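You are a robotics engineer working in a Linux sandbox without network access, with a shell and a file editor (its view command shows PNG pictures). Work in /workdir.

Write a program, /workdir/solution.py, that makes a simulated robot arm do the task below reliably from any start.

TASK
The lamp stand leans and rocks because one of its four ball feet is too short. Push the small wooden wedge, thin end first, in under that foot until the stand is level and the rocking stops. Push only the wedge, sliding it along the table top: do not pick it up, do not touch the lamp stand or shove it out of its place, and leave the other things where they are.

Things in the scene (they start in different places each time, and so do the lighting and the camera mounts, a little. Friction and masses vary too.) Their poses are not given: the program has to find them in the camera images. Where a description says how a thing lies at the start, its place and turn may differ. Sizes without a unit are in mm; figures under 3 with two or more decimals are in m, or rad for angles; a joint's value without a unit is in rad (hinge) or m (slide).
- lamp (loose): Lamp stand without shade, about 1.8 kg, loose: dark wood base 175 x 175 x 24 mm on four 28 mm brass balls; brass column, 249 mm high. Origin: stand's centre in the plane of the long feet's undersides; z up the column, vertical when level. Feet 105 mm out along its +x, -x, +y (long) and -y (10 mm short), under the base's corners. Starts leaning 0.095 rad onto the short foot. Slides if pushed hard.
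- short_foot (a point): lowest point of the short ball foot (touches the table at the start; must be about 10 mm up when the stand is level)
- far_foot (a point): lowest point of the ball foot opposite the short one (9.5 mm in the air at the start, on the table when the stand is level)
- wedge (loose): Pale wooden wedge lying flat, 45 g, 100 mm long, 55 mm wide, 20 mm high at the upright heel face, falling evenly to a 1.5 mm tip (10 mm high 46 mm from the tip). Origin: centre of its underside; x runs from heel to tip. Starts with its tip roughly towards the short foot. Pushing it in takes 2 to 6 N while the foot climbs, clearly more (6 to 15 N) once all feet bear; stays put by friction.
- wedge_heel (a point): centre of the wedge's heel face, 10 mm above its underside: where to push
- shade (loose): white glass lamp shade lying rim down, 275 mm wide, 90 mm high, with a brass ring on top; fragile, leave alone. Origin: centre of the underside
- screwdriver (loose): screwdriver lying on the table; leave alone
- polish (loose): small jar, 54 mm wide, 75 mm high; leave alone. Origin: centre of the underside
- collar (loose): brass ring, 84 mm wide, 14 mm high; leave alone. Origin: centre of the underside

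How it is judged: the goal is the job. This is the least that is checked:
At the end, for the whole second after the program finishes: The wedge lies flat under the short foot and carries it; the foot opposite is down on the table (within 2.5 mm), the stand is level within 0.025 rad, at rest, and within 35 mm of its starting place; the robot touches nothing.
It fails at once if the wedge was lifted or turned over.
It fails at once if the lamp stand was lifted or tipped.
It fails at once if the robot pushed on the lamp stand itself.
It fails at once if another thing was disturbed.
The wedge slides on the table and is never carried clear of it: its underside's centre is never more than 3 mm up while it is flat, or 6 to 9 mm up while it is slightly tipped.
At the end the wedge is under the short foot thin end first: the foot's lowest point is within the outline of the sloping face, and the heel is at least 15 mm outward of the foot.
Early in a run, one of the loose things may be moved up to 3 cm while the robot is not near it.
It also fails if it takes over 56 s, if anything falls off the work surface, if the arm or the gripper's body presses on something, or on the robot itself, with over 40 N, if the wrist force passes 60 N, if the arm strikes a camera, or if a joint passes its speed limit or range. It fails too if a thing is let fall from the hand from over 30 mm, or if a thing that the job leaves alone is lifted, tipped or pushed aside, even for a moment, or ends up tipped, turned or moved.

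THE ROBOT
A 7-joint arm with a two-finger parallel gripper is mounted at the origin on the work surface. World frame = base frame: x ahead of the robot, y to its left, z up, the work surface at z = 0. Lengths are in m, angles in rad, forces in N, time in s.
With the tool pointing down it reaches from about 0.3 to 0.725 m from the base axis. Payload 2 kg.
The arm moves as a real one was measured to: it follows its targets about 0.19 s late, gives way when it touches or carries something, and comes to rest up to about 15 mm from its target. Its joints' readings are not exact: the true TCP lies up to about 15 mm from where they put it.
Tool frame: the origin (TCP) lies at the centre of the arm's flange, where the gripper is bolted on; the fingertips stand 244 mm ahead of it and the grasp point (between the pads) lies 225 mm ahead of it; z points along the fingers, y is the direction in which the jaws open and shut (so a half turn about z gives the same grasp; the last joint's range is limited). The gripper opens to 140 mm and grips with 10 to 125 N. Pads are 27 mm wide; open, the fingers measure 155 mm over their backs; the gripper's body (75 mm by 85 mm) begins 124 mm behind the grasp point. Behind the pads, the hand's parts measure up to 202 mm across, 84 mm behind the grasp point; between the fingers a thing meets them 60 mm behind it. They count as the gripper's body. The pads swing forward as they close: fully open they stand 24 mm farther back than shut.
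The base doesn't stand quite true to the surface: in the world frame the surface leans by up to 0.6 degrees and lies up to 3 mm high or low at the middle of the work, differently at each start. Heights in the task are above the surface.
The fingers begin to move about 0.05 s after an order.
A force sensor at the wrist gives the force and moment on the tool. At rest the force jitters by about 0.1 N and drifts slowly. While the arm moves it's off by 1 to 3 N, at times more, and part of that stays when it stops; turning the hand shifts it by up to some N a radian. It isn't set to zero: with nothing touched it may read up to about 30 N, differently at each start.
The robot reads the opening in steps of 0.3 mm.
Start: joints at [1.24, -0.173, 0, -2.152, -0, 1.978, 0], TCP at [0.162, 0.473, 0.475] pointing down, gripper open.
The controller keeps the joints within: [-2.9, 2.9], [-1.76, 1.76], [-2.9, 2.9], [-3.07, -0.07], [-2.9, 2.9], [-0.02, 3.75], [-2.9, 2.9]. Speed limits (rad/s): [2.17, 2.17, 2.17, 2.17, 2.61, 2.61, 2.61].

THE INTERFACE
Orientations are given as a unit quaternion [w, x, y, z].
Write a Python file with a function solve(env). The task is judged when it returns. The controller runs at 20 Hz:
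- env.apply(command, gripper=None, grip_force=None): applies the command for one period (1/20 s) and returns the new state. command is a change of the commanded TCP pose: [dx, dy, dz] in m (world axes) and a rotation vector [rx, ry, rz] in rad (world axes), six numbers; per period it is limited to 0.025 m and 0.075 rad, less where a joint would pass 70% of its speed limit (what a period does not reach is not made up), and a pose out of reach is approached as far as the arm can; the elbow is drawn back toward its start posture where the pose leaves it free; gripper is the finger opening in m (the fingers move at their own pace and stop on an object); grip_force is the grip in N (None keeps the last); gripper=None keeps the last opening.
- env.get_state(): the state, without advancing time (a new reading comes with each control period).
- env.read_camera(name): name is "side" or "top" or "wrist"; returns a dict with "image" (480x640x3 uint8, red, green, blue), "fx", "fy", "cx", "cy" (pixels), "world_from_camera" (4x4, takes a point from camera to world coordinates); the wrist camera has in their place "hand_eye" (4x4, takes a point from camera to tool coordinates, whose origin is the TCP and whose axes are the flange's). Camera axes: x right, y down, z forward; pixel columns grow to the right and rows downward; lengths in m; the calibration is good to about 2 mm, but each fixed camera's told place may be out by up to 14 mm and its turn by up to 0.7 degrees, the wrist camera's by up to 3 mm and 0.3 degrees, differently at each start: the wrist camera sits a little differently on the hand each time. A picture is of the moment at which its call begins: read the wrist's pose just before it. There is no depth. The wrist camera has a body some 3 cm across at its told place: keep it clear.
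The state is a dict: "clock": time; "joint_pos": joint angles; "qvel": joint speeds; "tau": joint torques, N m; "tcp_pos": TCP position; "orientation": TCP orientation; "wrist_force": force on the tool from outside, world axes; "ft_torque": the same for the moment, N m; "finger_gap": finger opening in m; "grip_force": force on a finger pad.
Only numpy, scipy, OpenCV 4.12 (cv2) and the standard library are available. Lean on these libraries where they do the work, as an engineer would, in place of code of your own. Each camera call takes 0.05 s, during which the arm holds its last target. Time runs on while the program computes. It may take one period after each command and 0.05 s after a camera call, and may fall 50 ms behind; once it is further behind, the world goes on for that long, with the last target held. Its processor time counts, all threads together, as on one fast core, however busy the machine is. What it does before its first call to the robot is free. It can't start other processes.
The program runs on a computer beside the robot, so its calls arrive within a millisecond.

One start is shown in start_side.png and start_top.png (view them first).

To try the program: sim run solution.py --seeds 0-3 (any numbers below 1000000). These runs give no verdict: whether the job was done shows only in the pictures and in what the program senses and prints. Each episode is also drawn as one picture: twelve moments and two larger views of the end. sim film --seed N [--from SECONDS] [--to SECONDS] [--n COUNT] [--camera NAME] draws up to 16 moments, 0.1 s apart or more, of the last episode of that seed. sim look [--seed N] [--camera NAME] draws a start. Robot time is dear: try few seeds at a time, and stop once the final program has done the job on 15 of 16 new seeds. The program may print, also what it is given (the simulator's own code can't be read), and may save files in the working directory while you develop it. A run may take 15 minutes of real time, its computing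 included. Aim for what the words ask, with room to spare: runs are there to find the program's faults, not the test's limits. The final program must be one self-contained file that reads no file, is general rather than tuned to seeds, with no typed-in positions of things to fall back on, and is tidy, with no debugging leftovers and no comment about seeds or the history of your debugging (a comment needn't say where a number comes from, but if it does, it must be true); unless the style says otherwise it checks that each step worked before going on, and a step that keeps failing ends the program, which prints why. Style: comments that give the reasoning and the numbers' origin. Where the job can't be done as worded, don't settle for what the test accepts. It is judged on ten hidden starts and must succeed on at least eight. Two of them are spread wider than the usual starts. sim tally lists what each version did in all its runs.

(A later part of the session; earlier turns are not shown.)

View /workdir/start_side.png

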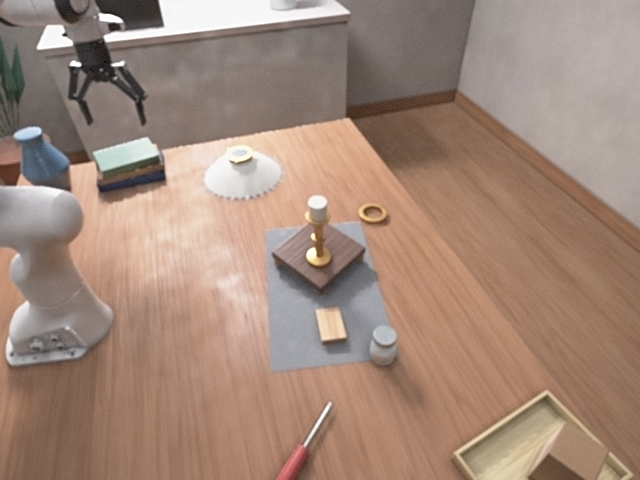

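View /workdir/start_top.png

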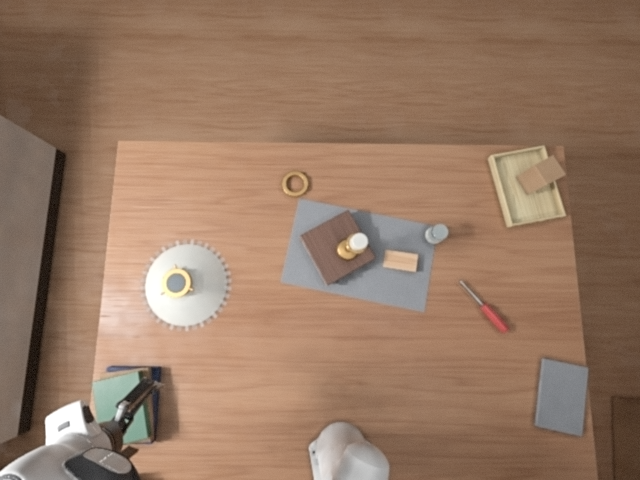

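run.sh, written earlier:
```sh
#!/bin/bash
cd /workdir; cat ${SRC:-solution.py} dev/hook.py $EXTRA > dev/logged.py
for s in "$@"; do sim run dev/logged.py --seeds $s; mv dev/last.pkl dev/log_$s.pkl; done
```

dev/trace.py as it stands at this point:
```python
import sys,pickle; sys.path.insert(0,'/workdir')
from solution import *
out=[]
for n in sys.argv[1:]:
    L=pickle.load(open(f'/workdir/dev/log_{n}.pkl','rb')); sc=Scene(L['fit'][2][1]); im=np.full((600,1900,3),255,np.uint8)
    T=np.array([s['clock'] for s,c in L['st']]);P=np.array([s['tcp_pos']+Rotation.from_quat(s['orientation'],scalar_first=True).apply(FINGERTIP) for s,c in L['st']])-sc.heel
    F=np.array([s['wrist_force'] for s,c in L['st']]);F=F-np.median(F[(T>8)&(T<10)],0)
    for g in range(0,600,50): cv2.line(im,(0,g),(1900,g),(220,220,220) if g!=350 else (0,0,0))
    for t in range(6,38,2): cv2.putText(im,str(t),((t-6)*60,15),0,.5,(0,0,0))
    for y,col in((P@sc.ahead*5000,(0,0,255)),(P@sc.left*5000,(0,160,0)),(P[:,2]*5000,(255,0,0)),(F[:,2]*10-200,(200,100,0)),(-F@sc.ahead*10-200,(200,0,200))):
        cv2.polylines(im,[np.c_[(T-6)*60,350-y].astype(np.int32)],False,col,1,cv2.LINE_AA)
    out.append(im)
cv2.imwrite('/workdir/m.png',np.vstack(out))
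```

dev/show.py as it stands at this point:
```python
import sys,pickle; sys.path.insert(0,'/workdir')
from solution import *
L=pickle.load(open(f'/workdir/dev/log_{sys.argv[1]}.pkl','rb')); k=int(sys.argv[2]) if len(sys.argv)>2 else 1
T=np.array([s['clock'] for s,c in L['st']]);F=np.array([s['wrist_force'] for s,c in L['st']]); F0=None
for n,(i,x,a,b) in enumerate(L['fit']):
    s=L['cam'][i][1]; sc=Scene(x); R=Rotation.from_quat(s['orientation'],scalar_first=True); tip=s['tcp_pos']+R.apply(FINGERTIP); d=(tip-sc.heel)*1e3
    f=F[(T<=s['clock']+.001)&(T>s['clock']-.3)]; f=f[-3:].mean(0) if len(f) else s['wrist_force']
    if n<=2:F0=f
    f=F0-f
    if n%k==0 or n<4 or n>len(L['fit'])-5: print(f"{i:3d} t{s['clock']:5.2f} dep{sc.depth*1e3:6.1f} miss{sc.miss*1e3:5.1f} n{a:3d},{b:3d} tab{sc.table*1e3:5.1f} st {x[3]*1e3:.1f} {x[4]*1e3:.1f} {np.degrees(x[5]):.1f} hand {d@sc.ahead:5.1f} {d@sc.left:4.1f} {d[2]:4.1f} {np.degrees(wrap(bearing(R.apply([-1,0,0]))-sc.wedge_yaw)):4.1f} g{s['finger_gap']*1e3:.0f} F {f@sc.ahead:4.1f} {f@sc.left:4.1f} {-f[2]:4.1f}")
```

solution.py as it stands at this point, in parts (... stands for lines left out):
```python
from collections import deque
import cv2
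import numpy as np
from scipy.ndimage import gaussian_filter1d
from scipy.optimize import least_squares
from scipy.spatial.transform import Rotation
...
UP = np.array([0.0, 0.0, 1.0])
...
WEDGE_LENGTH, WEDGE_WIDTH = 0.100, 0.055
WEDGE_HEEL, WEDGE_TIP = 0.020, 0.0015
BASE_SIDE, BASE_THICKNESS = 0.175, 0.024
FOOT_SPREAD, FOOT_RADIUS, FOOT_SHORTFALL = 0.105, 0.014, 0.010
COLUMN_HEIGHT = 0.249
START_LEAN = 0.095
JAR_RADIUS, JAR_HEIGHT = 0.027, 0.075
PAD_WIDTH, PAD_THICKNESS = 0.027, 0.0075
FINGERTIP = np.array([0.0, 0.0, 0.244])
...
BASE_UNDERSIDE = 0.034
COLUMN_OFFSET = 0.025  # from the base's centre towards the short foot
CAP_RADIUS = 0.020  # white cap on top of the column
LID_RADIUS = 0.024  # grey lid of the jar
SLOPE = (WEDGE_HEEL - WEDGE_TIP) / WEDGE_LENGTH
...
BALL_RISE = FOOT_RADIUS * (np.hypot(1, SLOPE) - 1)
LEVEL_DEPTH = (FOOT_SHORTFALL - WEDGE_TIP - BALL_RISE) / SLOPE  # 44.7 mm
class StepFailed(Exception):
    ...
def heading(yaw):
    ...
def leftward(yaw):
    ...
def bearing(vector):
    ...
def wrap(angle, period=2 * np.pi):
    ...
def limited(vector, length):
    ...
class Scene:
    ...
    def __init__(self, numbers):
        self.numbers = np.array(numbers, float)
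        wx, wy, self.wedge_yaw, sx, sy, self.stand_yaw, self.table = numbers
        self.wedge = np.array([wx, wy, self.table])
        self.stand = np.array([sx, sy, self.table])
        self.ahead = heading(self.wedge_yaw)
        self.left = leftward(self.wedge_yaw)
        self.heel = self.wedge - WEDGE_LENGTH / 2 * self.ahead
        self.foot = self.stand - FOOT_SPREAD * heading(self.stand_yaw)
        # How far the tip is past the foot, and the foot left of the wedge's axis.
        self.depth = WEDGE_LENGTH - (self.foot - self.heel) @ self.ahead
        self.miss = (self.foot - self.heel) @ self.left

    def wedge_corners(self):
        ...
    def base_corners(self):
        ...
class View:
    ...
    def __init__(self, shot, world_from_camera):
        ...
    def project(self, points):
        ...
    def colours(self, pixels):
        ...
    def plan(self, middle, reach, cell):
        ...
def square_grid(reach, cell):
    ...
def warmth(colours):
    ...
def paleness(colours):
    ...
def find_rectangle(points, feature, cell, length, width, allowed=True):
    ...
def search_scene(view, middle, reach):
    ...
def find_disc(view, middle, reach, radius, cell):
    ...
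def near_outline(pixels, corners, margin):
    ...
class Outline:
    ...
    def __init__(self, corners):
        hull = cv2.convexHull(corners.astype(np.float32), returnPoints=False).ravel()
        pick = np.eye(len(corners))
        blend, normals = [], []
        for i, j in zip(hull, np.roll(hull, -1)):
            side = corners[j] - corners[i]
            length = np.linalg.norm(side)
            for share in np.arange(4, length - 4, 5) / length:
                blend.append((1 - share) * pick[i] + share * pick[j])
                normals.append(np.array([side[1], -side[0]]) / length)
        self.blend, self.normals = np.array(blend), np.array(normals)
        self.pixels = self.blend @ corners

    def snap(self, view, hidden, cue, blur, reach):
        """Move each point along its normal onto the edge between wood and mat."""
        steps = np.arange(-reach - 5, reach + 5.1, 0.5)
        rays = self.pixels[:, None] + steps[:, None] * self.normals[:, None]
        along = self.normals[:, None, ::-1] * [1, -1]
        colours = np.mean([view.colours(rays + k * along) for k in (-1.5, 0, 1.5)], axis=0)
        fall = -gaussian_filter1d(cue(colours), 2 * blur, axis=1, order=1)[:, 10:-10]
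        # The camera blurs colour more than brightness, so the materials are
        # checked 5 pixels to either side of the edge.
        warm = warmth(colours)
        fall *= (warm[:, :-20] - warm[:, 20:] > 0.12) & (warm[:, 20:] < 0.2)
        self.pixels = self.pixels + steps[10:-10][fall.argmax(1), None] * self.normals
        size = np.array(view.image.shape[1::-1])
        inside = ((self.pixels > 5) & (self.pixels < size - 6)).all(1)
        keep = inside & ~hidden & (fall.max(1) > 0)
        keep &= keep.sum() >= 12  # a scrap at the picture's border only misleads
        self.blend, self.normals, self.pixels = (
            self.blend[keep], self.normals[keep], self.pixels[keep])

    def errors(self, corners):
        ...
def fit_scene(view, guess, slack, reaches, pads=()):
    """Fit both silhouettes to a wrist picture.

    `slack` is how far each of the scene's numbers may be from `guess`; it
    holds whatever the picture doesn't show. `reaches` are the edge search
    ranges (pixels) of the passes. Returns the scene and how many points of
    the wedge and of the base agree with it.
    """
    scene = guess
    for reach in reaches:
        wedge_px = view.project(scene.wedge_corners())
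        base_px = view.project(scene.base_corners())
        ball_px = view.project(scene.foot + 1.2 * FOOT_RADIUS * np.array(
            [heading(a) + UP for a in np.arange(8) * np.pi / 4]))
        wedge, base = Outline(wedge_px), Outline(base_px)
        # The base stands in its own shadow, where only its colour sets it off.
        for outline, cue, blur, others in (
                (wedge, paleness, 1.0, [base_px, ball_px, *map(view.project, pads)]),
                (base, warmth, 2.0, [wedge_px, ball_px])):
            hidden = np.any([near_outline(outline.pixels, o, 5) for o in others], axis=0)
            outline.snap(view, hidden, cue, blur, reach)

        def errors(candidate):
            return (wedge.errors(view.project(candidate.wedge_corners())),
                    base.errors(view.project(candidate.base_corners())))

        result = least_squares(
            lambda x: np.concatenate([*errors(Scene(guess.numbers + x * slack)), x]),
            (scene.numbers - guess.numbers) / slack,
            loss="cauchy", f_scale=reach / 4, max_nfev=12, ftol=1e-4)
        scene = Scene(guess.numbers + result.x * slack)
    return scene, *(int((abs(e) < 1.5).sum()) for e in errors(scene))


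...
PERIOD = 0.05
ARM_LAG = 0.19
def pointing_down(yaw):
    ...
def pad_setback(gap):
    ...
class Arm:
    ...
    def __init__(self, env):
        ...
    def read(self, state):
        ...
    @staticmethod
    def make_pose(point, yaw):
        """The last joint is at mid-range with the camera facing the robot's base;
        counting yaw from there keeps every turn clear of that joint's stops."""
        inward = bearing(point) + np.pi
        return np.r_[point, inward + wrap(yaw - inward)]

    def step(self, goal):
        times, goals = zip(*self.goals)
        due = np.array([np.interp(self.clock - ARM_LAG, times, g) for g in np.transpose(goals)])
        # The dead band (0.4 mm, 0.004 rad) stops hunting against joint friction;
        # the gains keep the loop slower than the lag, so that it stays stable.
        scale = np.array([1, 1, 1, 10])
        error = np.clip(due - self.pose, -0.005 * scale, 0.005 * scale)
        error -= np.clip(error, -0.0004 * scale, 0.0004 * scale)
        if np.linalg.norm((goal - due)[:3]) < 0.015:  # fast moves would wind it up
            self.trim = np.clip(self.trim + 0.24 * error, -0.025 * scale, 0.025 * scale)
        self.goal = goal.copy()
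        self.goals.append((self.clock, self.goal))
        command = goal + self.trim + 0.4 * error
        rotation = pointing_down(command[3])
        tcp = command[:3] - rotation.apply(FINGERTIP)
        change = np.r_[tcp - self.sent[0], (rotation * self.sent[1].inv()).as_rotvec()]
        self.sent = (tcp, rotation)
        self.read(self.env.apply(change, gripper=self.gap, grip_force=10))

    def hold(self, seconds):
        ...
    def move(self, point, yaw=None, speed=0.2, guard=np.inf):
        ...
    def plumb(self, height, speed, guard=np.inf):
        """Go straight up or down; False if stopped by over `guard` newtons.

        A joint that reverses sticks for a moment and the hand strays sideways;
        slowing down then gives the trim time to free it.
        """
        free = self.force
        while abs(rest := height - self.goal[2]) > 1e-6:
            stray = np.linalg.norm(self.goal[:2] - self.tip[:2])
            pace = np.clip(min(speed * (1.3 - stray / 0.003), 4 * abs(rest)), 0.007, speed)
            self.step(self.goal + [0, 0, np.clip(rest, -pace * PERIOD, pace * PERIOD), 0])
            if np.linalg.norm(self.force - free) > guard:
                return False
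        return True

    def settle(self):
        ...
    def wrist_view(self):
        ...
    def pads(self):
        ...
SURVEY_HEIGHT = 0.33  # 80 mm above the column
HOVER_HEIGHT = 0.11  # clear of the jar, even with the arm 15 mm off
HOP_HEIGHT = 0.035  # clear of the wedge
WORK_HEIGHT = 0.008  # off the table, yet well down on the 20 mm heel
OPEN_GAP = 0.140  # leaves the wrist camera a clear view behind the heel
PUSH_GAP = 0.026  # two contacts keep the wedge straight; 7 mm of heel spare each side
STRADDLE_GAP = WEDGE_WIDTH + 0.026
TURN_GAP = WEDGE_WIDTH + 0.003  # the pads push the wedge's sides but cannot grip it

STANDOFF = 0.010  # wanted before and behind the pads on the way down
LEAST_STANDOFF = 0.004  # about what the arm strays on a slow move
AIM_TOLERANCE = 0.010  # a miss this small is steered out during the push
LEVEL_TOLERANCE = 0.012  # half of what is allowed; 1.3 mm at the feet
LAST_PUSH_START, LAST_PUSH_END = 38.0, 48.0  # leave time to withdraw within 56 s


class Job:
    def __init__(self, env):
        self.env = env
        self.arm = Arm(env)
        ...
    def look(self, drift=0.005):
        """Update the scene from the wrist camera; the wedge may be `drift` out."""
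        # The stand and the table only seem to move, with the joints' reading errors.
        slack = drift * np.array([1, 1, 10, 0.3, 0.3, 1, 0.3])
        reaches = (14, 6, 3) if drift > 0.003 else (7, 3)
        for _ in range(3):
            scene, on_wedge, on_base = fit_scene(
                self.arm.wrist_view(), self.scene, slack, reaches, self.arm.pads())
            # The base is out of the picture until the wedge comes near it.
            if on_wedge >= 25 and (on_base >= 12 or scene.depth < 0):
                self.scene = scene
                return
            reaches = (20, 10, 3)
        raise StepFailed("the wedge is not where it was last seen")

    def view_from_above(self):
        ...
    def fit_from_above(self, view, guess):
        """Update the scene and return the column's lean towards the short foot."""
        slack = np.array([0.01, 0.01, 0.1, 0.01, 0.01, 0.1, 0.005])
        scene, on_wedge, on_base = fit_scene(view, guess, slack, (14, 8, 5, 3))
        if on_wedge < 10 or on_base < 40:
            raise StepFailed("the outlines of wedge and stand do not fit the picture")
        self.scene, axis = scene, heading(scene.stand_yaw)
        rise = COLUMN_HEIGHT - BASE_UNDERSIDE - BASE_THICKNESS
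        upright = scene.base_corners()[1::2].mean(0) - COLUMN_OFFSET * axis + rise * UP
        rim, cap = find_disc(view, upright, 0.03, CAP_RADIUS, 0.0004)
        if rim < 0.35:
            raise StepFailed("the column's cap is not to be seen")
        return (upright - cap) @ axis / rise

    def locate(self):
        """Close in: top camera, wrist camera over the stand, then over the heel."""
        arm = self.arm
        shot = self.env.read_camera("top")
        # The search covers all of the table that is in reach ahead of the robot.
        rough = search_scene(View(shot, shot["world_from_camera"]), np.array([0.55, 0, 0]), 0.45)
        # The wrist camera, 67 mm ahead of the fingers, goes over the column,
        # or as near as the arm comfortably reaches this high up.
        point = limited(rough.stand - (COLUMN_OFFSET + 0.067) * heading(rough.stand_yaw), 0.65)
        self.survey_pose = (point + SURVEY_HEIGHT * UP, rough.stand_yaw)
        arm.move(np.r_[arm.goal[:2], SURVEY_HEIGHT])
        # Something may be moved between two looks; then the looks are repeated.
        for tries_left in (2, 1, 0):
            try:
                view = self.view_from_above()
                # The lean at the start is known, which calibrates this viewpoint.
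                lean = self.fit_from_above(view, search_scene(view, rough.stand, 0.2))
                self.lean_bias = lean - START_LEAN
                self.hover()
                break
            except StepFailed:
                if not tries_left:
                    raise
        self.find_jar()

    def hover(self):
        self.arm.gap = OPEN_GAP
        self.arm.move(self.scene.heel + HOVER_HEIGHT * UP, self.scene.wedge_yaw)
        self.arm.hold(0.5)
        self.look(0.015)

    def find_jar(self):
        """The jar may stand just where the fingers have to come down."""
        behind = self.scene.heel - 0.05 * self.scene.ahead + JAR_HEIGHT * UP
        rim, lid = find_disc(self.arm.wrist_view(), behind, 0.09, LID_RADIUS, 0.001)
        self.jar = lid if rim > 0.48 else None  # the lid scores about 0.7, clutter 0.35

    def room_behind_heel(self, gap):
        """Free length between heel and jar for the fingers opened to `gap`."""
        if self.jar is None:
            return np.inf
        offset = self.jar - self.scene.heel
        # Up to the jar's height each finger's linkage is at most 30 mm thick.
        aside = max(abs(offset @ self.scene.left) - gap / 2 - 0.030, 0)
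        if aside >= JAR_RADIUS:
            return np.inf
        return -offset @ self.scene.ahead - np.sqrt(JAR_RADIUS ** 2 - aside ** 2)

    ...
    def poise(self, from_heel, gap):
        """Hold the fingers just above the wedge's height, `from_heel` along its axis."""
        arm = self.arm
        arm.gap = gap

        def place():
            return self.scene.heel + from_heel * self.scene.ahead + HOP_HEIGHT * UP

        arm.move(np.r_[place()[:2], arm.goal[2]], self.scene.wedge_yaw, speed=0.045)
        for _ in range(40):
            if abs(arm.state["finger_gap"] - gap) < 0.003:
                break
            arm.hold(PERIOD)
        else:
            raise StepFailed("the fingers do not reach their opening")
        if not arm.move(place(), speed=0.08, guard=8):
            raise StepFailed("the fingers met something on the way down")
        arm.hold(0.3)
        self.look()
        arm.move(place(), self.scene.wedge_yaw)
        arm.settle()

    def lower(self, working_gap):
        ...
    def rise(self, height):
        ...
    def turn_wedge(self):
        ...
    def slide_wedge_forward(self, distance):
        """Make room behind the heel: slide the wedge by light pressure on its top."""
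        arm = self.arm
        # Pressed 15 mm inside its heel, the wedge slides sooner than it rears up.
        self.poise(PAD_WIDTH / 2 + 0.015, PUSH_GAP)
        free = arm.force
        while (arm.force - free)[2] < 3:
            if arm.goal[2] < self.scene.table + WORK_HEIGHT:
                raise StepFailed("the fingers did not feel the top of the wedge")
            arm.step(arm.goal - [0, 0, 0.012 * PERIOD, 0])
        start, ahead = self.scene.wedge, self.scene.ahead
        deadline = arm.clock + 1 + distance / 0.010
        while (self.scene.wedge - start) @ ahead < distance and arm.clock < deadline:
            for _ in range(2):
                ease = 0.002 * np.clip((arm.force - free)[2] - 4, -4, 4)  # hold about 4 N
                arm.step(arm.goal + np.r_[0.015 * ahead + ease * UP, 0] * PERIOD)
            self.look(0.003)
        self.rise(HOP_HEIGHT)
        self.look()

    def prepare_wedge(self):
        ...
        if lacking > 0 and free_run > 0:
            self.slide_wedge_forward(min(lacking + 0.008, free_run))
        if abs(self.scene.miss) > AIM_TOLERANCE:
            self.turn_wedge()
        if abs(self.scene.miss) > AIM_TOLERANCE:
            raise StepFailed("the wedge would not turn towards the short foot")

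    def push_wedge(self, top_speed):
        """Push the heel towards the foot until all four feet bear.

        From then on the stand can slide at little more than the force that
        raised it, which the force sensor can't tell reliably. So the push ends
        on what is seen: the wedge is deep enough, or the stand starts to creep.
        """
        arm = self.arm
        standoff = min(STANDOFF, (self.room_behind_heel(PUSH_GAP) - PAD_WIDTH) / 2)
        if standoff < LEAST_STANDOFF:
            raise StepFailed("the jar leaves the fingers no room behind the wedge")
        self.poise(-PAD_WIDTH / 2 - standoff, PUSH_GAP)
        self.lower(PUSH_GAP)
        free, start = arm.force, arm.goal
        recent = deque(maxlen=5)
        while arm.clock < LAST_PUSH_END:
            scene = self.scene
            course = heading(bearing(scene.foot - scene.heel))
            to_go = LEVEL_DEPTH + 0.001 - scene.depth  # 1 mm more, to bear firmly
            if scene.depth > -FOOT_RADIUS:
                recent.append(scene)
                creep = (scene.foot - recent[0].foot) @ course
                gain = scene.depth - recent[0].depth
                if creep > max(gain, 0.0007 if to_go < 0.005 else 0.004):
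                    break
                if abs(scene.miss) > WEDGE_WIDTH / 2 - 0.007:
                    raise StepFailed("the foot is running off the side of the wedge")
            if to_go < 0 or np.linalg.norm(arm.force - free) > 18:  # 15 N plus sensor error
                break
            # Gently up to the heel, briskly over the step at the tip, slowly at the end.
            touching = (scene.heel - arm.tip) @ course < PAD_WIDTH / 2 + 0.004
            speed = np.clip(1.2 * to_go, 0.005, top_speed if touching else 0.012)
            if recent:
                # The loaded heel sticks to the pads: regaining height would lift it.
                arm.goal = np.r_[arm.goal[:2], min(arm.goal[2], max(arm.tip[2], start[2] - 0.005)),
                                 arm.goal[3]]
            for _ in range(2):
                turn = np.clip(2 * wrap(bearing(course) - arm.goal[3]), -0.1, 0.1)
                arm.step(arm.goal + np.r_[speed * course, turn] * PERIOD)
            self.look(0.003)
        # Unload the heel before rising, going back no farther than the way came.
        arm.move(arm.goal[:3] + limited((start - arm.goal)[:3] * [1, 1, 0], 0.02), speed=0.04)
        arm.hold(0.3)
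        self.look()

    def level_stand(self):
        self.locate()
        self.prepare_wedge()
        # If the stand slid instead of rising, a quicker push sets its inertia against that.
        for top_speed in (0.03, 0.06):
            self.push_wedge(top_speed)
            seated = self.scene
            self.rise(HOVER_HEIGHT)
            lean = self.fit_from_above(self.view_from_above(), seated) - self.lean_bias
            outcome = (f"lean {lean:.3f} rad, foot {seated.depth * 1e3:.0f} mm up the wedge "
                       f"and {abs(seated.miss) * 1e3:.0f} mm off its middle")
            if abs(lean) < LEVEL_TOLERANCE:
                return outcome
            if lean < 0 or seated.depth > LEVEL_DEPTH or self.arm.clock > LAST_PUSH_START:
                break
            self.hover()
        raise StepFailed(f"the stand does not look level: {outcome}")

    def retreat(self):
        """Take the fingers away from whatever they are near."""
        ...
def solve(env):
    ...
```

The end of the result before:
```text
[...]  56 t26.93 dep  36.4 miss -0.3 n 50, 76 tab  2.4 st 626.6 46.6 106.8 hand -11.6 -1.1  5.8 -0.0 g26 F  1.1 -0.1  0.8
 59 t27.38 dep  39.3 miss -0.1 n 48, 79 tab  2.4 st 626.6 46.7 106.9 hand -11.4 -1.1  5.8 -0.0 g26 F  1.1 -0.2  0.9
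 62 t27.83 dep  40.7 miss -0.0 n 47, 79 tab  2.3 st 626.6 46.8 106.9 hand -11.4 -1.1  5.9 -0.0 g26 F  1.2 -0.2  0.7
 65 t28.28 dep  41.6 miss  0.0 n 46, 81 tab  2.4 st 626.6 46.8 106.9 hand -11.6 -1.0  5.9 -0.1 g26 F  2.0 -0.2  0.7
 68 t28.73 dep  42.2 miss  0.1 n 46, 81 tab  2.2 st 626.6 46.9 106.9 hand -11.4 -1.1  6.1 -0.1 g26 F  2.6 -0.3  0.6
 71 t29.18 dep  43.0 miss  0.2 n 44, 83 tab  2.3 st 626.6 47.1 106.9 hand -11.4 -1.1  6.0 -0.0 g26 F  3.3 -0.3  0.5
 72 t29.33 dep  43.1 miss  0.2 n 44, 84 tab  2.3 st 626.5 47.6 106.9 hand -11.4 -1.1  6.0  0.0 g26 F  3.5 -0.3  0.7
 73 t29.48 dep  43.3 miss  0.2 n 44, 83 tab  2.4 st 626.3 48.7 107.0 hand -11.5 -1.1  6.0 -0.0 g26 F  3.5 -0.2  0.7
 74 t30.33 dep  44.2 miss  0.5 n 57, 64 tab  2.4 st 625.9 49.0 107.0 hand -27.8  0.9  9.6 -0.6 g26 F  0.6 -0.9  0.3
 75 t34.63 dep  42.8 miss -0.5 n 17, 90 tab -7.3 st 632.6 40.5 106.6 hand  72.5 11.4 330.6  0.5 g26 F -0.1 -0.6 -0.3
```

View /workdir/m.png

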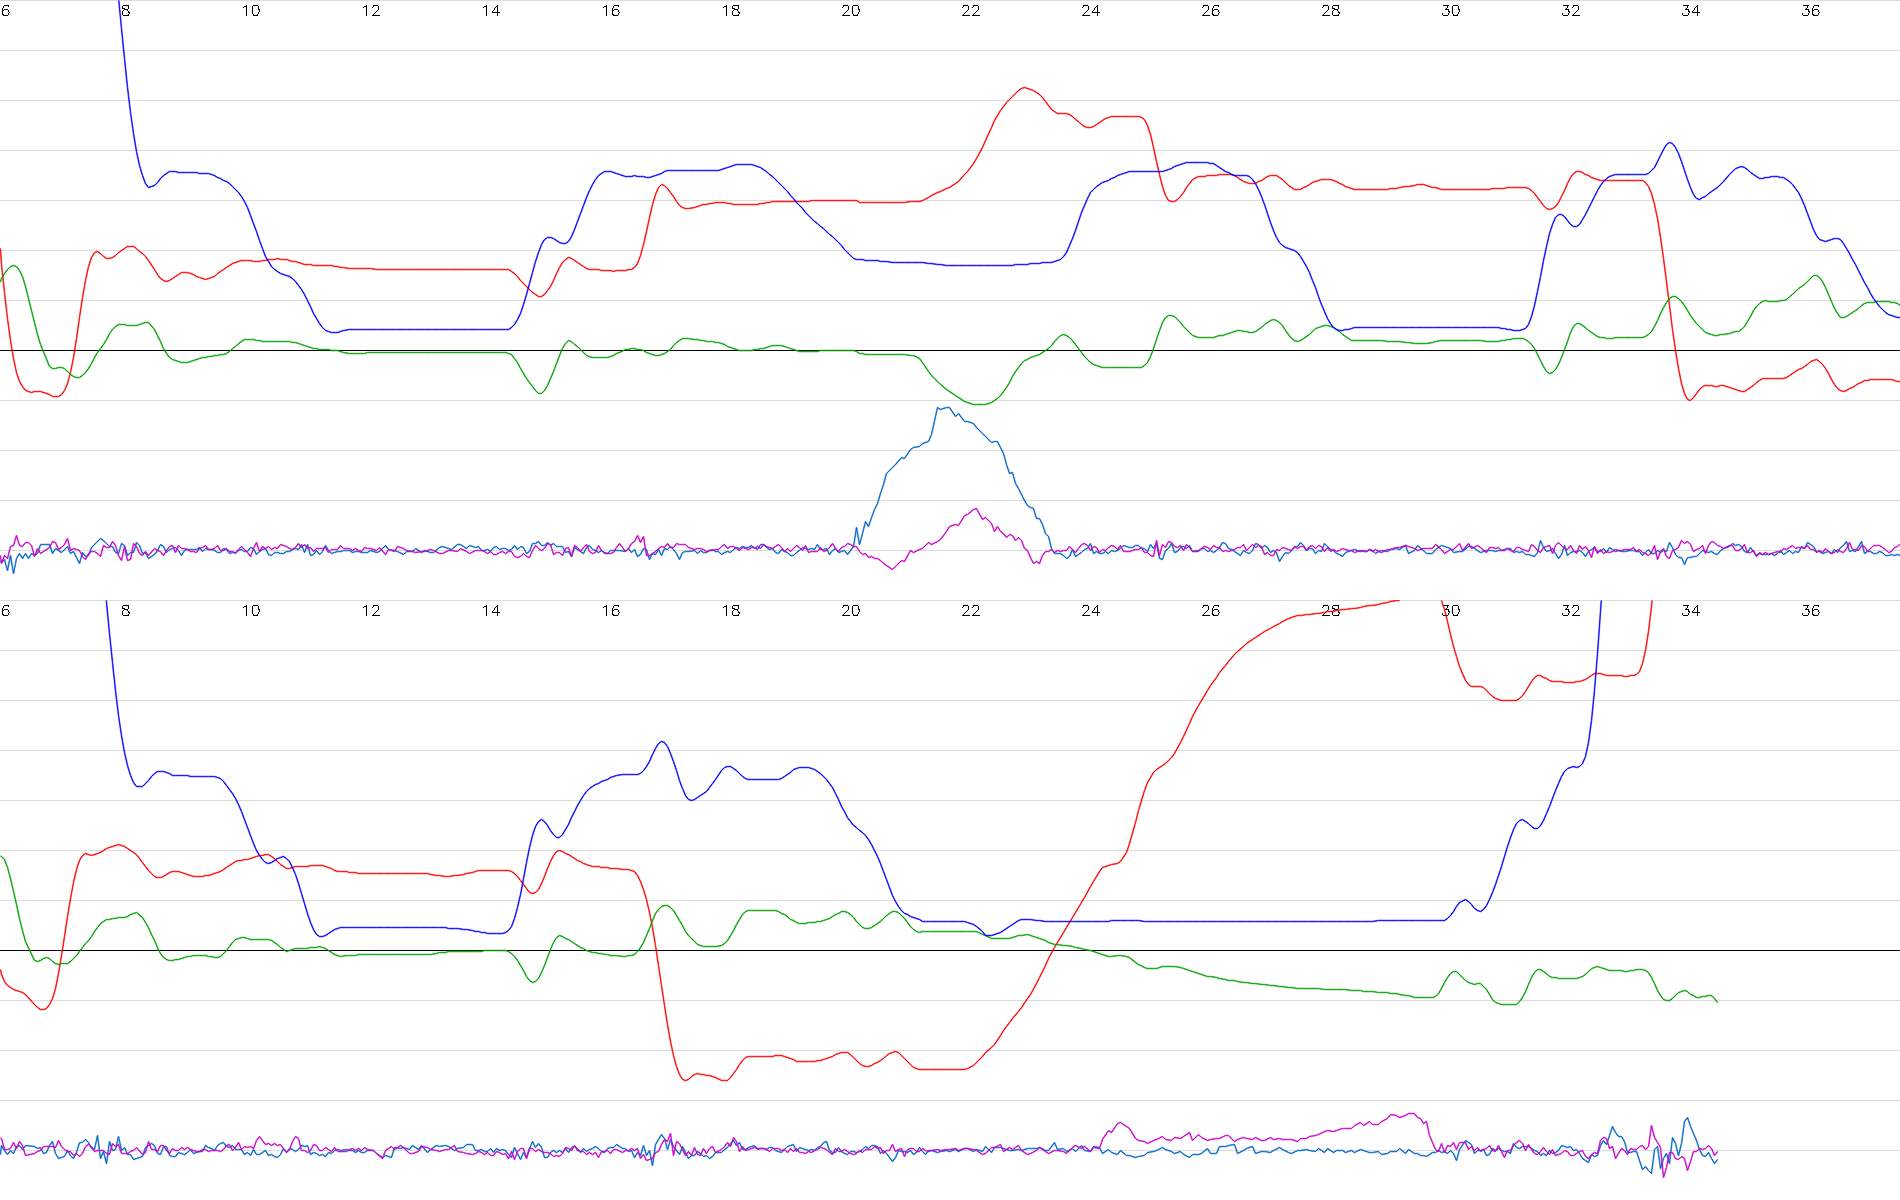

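```bash
cd /workdir; python3 - <<'E'
s=open('solution.py').read()
def rep(a,b):
    global s
    assert s.count(a)==1,a
    s=s.replace(a,b)
def between(a,b,new):
    global s
    i=s.index(a); j=s.index(b,i); s=s[:i]+new+s[j:]
# fit quality as a share
rep('''        self.pixels = self.pixels + steps[10:-10][fall.argmax(1), None] * self.normals
        size = np.array(view.image.shape[1::-1])
        inside = ((self.pixels > 5) & (self.pixels < size - 6)).all(1)
        keep = inside & ~hidden & (fall.max(1) > 0)
''','''        size = np.array(view.image.shape[1::-1])
        in_sight = ~hidden & ((self.pixels > 6) & (self.pixels < size - 7)).all(1)
        self.expected = in_sight.sum()
        self.pixels = self.pixels + steps[10:-10][fall.argmax(1), None] * self.normals
        keep = in_sight & (fall.max(1) > 0)
''')
rep('''        self.pixels = self.blend @ corners
''','''        self.pixels = self.blend @ corners
        self.expected = len(self.pixels)
''')
rep('''Returns the scene and how many points of
    the wedge and of the base agree with it.''','''Returns the scene and, for the wedge and
    the base, the share of the outline in sight that agrees with it (NaN if
    too little is in sight to tell).''')
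rep('''    return scene, *(int((abs(e) < 1.5).sum()) for e in errors(scene))''','''    shares = [(abs(e) < 2).sum() / outline.expected if outline.expected >= least else np.nan
              for e, outline, least in zip(errors(scene), (wedge, base), (12, 20))]
    return scene, *shares''')
rep("if on_wedge >= 25 and (on_base >= 12 or scene.depth < 0):","if on_wedge > GOOD_FIT and (on_base > GOOD_FIT or np.isnan(on_base)):")
rep("if on_wedge < 10 or on_base < 40:\n            raise StepFailed(\"the outlines of wedge and stand do not fit the picture\")","if not on_base > 0.45:  # the column may hide a side\n            raise StepFailed(\"the outline of the stand does not fit the picture\")")
rep("scene, on_wedge, on_base = fit_scene(view, guess","scene, _, on_base = fit_scene(view, guess")
rep("AIM_TOLERANCE = 0.010","GOOD_FIT = 0.62  # an outline that has slipped along one edge still fits by half\nAIM_TOLERANCE = 0.010")
# height trim switch, ramped plumb
rep("    def step(self, goal):\n","    def step(self, goal, pressing=False):\n        \"\"\"One period towards `goal`; when `pressing` down, the height is not trimmed.\"\"\"\n")
rep("        if np.linalg.norm((goal - due)[:3])","        if pressing:\n            error[2] = 0\n        if np.linalg.norm((goal - due)[:3])")
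rep('''        free = self.force
        while abs(rest''','''        free, pace = self.force, 0.0
        while abs(rest''')
rep("            pace = np.clip(min(speed * (1.3 - stray / 0.003), 4 * abs(rest)), 0.007, speed)\n","            pace = min(pace + 0.002, speed * (1.3 - stray / 0.003), 4 * abs(rest))\n            pace = np.clip(pace, 0.008, speed)\n")
between("    def locate(self):","    def find_jar",'''    def plan_survey(self):
        """Choose the viewpoint over the stand from the top camera's picture."""
        shot = self.env.read_camera("top")
        # The search covers all of the table that is in reach ahead of the robot.
        rough = search_scene(View(shot, shot["world_from_camera"]), np.array([0.55, 0, 0]), 0.45)
        # The wrist camera, 67 mm ahead of the fingers, goes over the column,
        # or as near as the arm comfortably reaches this high up.
        point = limited(rough.stand - (COLUMN_OFFSET + 0.067) * heading(rough.stand_yaw), 0.65)
        self.scene, self.survey_pose = rough, (point + SURVEY_HEIGHT * UP, rough.stand_yaw)

    def locate(self):
        """Find everything afresh with the wrist camera, then close in on the wedge."""
        self.arm.gap = OPEN_GAP
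        view = self.view_from_above()
        lean = self.fit_from_above(view, search_scene(view, self.scene.stand, 0.2))
        self.lean_bias = lean - START_LEAN  # the known lean calibrates this viewpoint
        self.hover()
        self.find_jar()

    def hover(self):
        """Look from where the base's corner and the ground behind the heel both show."""
        scene = self.scene
        self.arm.move(scene.heel + 0.02 * scene.ahead + HOVER_HEIGHT * UP, scene.wedge_yaw)
        self.arm.hold(0.5)
        self.look(0.015)

''')
between("        while (arm.force - free)[2] < 3:","    def push_wedge",'''        while (arm.force - free)[2] < 2:
            if arm.goal[2] < self.scene.table + 0.003:
                raise StepFailed("the fingers did not feel the top of the wedge")
            arm.step(arm.goal - [0, 0, 0.012 * PERIOD, 0],
                     pressing=arm.tip[2] < self.scene.table + WEDGE_HEEL + 0.002)
        start, course = self.scene.wedge, self.scene.course
        deadline = arm.clock + 2 + distance / 0.008
        while (self.scene.wedge - start) @ course < distance and arm.clock < deadline:
            for _ in range(2):
                ease = 0.002 * np.clip((arm.force - free)[2] - 3, -3, 3)  # hold about 3 N
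                arm.step(arm.goal + np.r_[0.012 * course + ease * UP, 0] * PERIOD, pressing=True)
            self.look(0.003)
        self.rise(HOP_HEIGHT)
        self.look()

    def prepare_wedge(self):
        """Get the wedge aimed at the foot, with room for the fingers behind it."""
        lacking = PAD_WIDTH + 2 * STANDOFF - self.room_behind_heel(PUSH_GAP)
        free_run = -self.scene.depth - FOOT_RADIUS
        if lacking > 0 and free_run > 0:
            self.slide_wedge_forward(min(lacking + 0.005, free_run))
        for _ in range(2):
            if abs(self.scene.miss) > AIM_TOLERANCE:
                self.turn_wedge()
        if abs(self.scene.miss) > AIM_TOLERANCE:
            raise StepFailed("the wedge would not turn towards the short foot")

''')
rep("        # How far the tip is past","        self.course = heading(bearing(self.foot - self.heel))\n        # How far the tip is past")
rep('''            scene = self.scene
            course = heading(bearing(scene.foot - scene.heel))
''','''            scene, course = self.scene, self.scene.course
''')
rep("offset = self.jar - self.scene.heel","offset, course = self.jar - self.scene.heel, self.scene.course")
rep("offset @ self.scene.left)","offset @ np.cross(UP, course))")
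rep("-offset @ self.scene.ahead","-offset @ course")
rep('''        arm = self.arm
        arm.gap = gap

''','''        arm = self.arm
        if arm.clock > LAST_DESCENT:
            raise StepFailed("there is no time left for another go at the wedge")
        arm.gap = gap

''')
between("LAST_PUSH_START, LAST","\n\nclass Job",'''
# Deadlines (s) that leave time to withdraw and check within the 56 s allowed.
LAST_FRESH_START, LAST_DESCENT, LAST_PUSH_END = 24.0, 39.0, 48.5
''')
between("    def level_stand","        # If the stand slid",'''    def level_stand(self):
        self.plan_survey()
        self.arm.move(np.r_[self.arm.goal[:2], SURVEY_HEIGHT])
        # Something may be moved between two looks; then the job starts afresh.
        for tries_left in (2, 1, 0):
            try:
                self.locate()
                self.prepare_wedge()
                break
            except StepFailed as reason:
                if not tries_left or self.arm.clock > LAST_FRESH_START:
                    raise
                print("Looking again:", reason)
                self.retreat()
''')
rep("self.arm.clock > LAST_PUSH_START","self.arm.clock > LAST_DESCENT")
s='''"""Level the lamp stand by pushing the wedge in under its short foot.

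1. The top camera finds stand and wedge roughly. All later work goes by the
   wrist camera, so the errors of the joint readings largely cancel.
2. If the jar crowds the heel, the wedge is first slid forward a little; if it
   points past the foot, it is turned on the table. It is never gripped.
3. Two fingertips push the heel towards the foot until all four feet bear.
4. The column's lean is measured from above to check the result.
"""
'''+s
open('solution.py','w').write(s)
E
sed -i 's/n{a:3d},{b:3d}/n{a:.2f},{b:.2f}/' dev/show.py
cat > dev/summ.py <<'E'
import sys,pickle; sys.path.insert(0,'/workdir')
from solution import *
ims=[]
for n in sys.argv[1:]:
    L=pickle.load(open(f'/workdir/dev/log_{n}.pkl','rb')); S=[Scene(f[1]) for f in L['fit']]; st=[L['cam'][f[0]][1] for f in L['fit']]
    R=[Rotation.from_quat(s['orientation'],scalar_first=True) for s in st]; tip=[s['tcp_pos']+r.apply(FINGERTIP) for s,r in zip(st,R)]
    c=L['cam'][0][2]; r=search_scene(View(c,c['world_from_camera']),np.array([.55,0,0]),.45)
    low=[i for i in range(len(S)) if tip[i][2]-S[i].table<.014]; P=[i for i in low if S[i].depth>-.016 and st[i]['finger_gap']<.03]
    if not P: print(n,'no push');continue
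    mid=next((i for i in P if S[i].depth>.038),P[-1]); sl=lambda i:(S[i].foot-S[P[0]].foot)@S[i].ahead*1e3
    cam=min(np.linalg.norm((st[i]['tcp_pos']+R[i].apply([-.0667,0,.02])-S[i].stand+(.025+np.clip((LEVEL_DEPTH-S[i].depth)*SLOPE/.105,0,.095)*.249)*heading(S[i].stand_yaw))[:2]) for i in low)-.035
    print(f"{n}: start gap{-S[1].depth*1e3:.0f} miss{S[1].miss*1e3:.0f} | moved {np.linalg.norm((S[0].wedge-S[0].stand)-(r.wedge-r.stand))*1e3:.0f},{np.linalg.norm((S[0].wedge-S[0].stand)-(S[2].wedge-S[2].stand))*1e3:.0f} | fit min {np.nanmin([f[2] for f in L['fit'][1:-1]]):.2f} {np.nanmin([f[3] for f in L['fit'][1:-1]]):.2f} above {L['fit'][0][3]:.2f} {L['fit'][-1][3]:.2f} | slide {sl(mid):.1f} end {sl(P[-1]):.1f} depth {S[P[-1]].depth*1e3:.1f} | zmin {min(tip[i][2]-S[i].table+pad_setback(st[i]['finger_gap']) for i in low)*1e3:.1f} wedge-z range {np.ptp([S[i].table for i in low])*1e3:.1f} cam-clear {cam*1e3:.0f} q7 {max(abs(s['joint_pos'][6]) for s,c in L['st']):.2f}")
    ims.append(cv2.putText(L['cam'][-1][2]['image'][:300,160:480,::-1].copy(),n,(5,20),0,.6,(0,0,0),2))
while len(ims)%4: ims.append(ims[0]*0)
cv2.imwrite('/workdir/m.png',cv2.resize(np.vstack([np.hstack(ims[i:i+4]) for i in range(0,len(ims),4)]),None,fx=1.4,fy=1.4))
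E
dev/run.sh 43 7 41 59; python3 dev/show.py 43 | head -32; python3 dev/summ.py 43 7 41 59
```

View /workdir/m.png

```text
seed 43: ran (42.88 s, 0.38 s of it while the program computed)
  peaks (forces smoothed over 0.04 s; joint_speed as a share of its limit): {'wrist_N': 5.82, 'joint_speed': 0.3}
  printed:
    disc 0.02 0.8 [ -3.6 -17.2   0. ]
    disc 0.024 0.75 [ -4. -20.   0.]
    room 0.026 42.3
    room 0.081 58.6
    room 0.026 58.6
    disc 0.02 0.87 [-3.2  0.8  0. ]
    The stand is level: lean 0.001 rad, foot 10 mm up the wedge and 0 mm off its middle
seed 43 drawn, picture: /workdir/pics/film_8_43.png
1 run
seed 7: ran (37.03 s, 0.33 s of it while the program computed)
  peaks (forces smoothed over 0.04 s; joint_speed as a share of its limit): {'wrist_N': 6.81, 'joint_speed': 0.41}
  printed:
    disc 0.02 0.81 [-18.8 -14.8   0. ]
    disc 0.024 0.34 [59. 52.  0.]
    disc 0.02 0.85 [-7.2 -0.4  0. ]
    The stand is level: lean -0.002 rad, foot 45 mm up the wedge and 0 mm off its middle
seed 7 drawn, picture: /workdir/pics/film_9_7.png
1 run
seed 41: ran (34.47 s, 0.22 s of it while the program computed)
  peaks (forces smoothed over 0.04 s; joint_speed as a share of its limit): {'wrist_N': 6.25, 'joint_speed': 0.3}
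  printed:
    disc 0.02 0.81 [  9.6 -12.    0. ]
    disc 0.024 0.33 [-61.  58.   0.]
    disc 0.02 0.86 [-2.   2.4  0. ]
    The stand is level: lean -0.002 rad, foot 1 mm up the wedge and 1 mm off its middle
seed 41 drawn, picture: /workdir/pics/film_10_41.png
1 run
seed 59: ran (36.15 s, 0.3 s of it while the program computed)
  peaks (forces smoothed over 0.04 s; joint_speed as a share of its limit): {'wrist_N': 4.13, 'joint_speed': 0.36}
  printed:
    disc 0.02 0.83 [ -6.  -14.8   0. ]
    disc 0.024 0.3 [15. 86.  0.]
    disc 0.02 0.85 [-3.2  3.2  0. ]
    The stand is level: lean -0.000 rad, foot 44 mm up the wedge and 1 mm off its middle
seed 59 drawn, picture: /workdir/pics/film_11_59.png
1 run
  1 t 4.53 dep -46.0 miss-12.4 n1.00,0.96 tab -2.7 st 599.9 -38.1 89.3 hand 177.4 -5.1 331.7 -14.2 g140 F  0.0  0.0 -0.0
  2 t 6.58 dep -42.4 miss-12.2 n1.00,1.00 tab  4.2 st 595.8 -33.4 89.6 hand  13.8  0.5 106.4 -0.3 g140 F  0.0  0.0 -0.0
  4 t 8.38 dep -42.4 miss-12.3 n1.00,1.00 tab  5.2 st 595.4 -31.5 89.7 hand  28.8  4.7 32.0  0.3 g26 F  0.0  0.0 -0.0
  5 t11.18 dep -42.3 miss-12.3 n1.00,1.00 tab  5.5 st 595.1 -31.0 89.7 hand  28.7  1.0 17.8  0.0 g26 F -0.1 -0.1  2.3
  6 t11.32 dep -42.3 miss-12.3 n1.00,1.00 tab  5.4 st 595.1 -31.0 89.7 hand  28.8  0.9 17.9  0.1 g26 F -0.0 -0.4  2.4
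  7 t11.47 dep -42.3 miss-12.2 n1.00,1.00 tab  5.4 st 595.1 -31.0 89.7 hand  28.8  0.9 17.9 -0.1 g26 F  0.2 -0.4  2.4
  8 t11.62 dep -41.8 miss-13.4 n1.00,1.00 tab  5.5 st 595.1 -31.0 89.7 hand  29.1  0.6 17.9 -1.1 g26 F  0.5 -0.2  1.8
  9 t11.78 dep -40.7 miss-15.3 n1.00,1.00 tab  5.4 st 595.1 -31.0 89.7 hand  29.4  0.6 18.0 -2.6 g26 F  0.7 -0.5  1.6
 10 t11.93 dep -39.5 miss-16.5 n1.00,1.00 tab  5.4 st 595.0 -31.1 89.7 hand  29.8  0.2 17.9 -3.7 g26 F  0.5 -0.7  1.4
 11 t12.07 dep -39.2 miss-16.9 n1.00,1.00 tab  5.4 st 595.0 -31.1 89.7 hand  29.9  0.1 17.7 -4.2 g26 F  0.5 -0.9  2.8
 12 t12.22 dep -39.1 miss-17.0 n1.00,1.00 tab  5.3 st 594.9 -31.1 89.7 hand  29.9  0.1 17.7 -4.3 g26 F  0.7 -1.4  4.9
 13 t12.38 dep -39.0 miss-17.1 n1.00,1.00 tab  5.2 st 594.9 -31.0 89.7 hand  29.9  0.1 17.7 -4.4 g26 F  1.2 -1.4  5.3
 14 t12.53 dep -37.5 miss-18.6 n1.00,0.98 tab  5.3 st 595.0 -30.9 89.7 hand  30.3 -0.2 17.6 -5.6 g26 F  1.6 -0.7  4.8
 15 t12.68 dep -34.1 miss-21.3 n1.00,1.00 tab  5.3 st 595.0 -30.8 89.7 hand  30.7 -0.5 17.6 -7.5 g26 F  1.7 -0.2  4.1
 16 t12.82 dep -30.8 miss-23.2 n1.00,1.00 tab  5.3 st 594.8 -30.7 89.8 hand  31.0 -0.7 17.5 -8.5 g26 F  1.3  0.0  3.6
 17 t14.32 dep -26.7 miss-23.9 n1.00,1.00 tab  5.1 st 594.8 -31.1 89.8 hand  29.7  1.4 36.0 -7.6 g26 F -0.1 -0.2 -0.1
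 18 t15.47 dep -26.5 miss-24.5 n1.00,1.00 tab  5.5 st 595.2 -31.2 89.8 hand  17.2 -0.3 31.4  1.1 g81 F  0.2  0.5 -0.1
 19 t19.32 dep -26.8 miss-24.8 n1.00,1.00 tab  5.3 st 595.3 -30.6 89.8 hand  16.1 -0.2  3.8  0.0 g81 F  0.5  0.5 -0.4
 20 t19.77 dep -26.6 miss-24.6 n1.00,1.00 tab  5.2 st 595.2 -30.6 89.8 hand  15.5 -0.9  4.3  0.1 g61 F  0.3  0.3 -0.2
 21 t19.93 dep -26.6 miss-24.7 n1.00,1.00 tab  5.2 st 595.2 -30.5 89.8 hand  15.5 -0.9  4.4  0.0 g58 F  0.3  0.3 -0.1
 22 t20.07 dep -26.6 miss-24.7 n1.00,1.00 tab  5.2 st 595.4 -30.6 89.7 hand  15.6 -0.9  4.4 -1.2 g58 F  0.4  0.3 -0.1
 23 t20.23 dep -26.7 miss-24.6 n1.00,1.00 tab  5.1 st 595.4 -30.5 89.7 hand  15.5 -0.8  4.5 -3.1 g58 F  0.6  0.0 -0.1
 24 t20.38 dep -27.0 miss-23.8 n1.00,1.00 tab  5.1 st 595.3 -30.5 89.7 hand  15.0 -0.6  4.4 -4.9 g58 F  0.2 -0.1 -0.2
 25 t20.52 dep -27.9 miss-21.3 n1.00,1.00 tab  5.0 st 595.1 -30.5 89.7 hand  14.9 -0.8  4.6 -5.7 g58 F  0.1  0.2 -0.7
 26 t20.68 dep -28.9 miss-17.1 n1.00,1.00 tab  5.1 st 595.0 -30.5 89.7 hand  14.8 -0.8  4.5 -5.6 g58 F  0.3  0.1 -0.7
 27 t20.82 dep -29.5 miss-13.0 n1.00,1.00 tab  5.1 st 595.0 -30.4 89.7 hand  14.8 -0.7  4.5 -5.6 g58 F -0.2 -0.2 -0.4
 28 t20.98 dep -29.7 miss -9.2 n1.00,1.00 tab  5.2 st 595.1 -30.2 89.7 hand  14.8 -0.8  4.4 -5.6 g58 F -0.0  0.3 -0.2
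 29 t21.12 dep -29.6 miss -6.0 n1.00,1.00 tab  5.2 st 595.1 -30.1 89.7 hand  14.8 -0.8  4.4 -5.6 g58 F  0.5  0.1 -0.4
 30 t21.27 dep -29.5 miss -3.6 n1.00,1.00 tab  5.2 st 595.1 -30.0 89.7 hand  14.8 -0.8  4.4 -5.5 g58 F  0.4  0.1 -0.0
 31 t21.43 dep -29.6 miss -2.1 n1.00,1.00 tab  5.2 st 595.0 -29.9 89.7 hand  14.8 -0.8  4.4 -5.6 g58 F  0.0 -0.3 -0.1
 32 t24.32 dep -29.1 miss -1.6 n1.00,1.00 tab  5.3 st 595.5 -31.0 89.8 hand  15.6 -0.4 35.5 -5.2 g81 F  0.3 -0.0 -0.4
 33 t25.98 dep -29.3 miss -2.4 n1.00,nan tab  4.1 st 595.5 -31.0 89.8 hand -24.7 -4.5 34.5  0.2 g26 F  0.2  0.2 -0.5
43: start gap42 miss-12 | moved 10,4 | fit min 0.63 0.94 above 0.96 0.98 | slide 17.9 end 17.9 depth 9.9 | zmin 2.0 wedge-z range 6.4 cam-clear 40 q7 1.43
7: start gap41 miss14 | moved 12,4 | fit min 0.99 0.97 above 0.99 1.00 | slide 1.1 end 3.8 depth 45.3 | zmin 3.7 wedge-z range 1.0 cam-clear 45 q7 2.34
41: start gap36 miss-21 | moved 15,6 | fit min 0.64 0.90 above 0.93 0.96 | slide 22.3 end 22.3 depth 1.1 | zmin 0.3 wedge-z range 7.5 cam-clear 35 q7 1.12
59: start gap27 miss-31 | moved 6,3 | fit min 0.97 0.81 above 1.00 1.00 | slide 0.7 end 2.9 depth 44.4 | zmin 4.6 wedge-z range 1.2 cam-clear 49 q7 1.86
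Exception ignored on flushing sys.stdout:
BrokenPipeError: [Errno 32] Broken pipe
```

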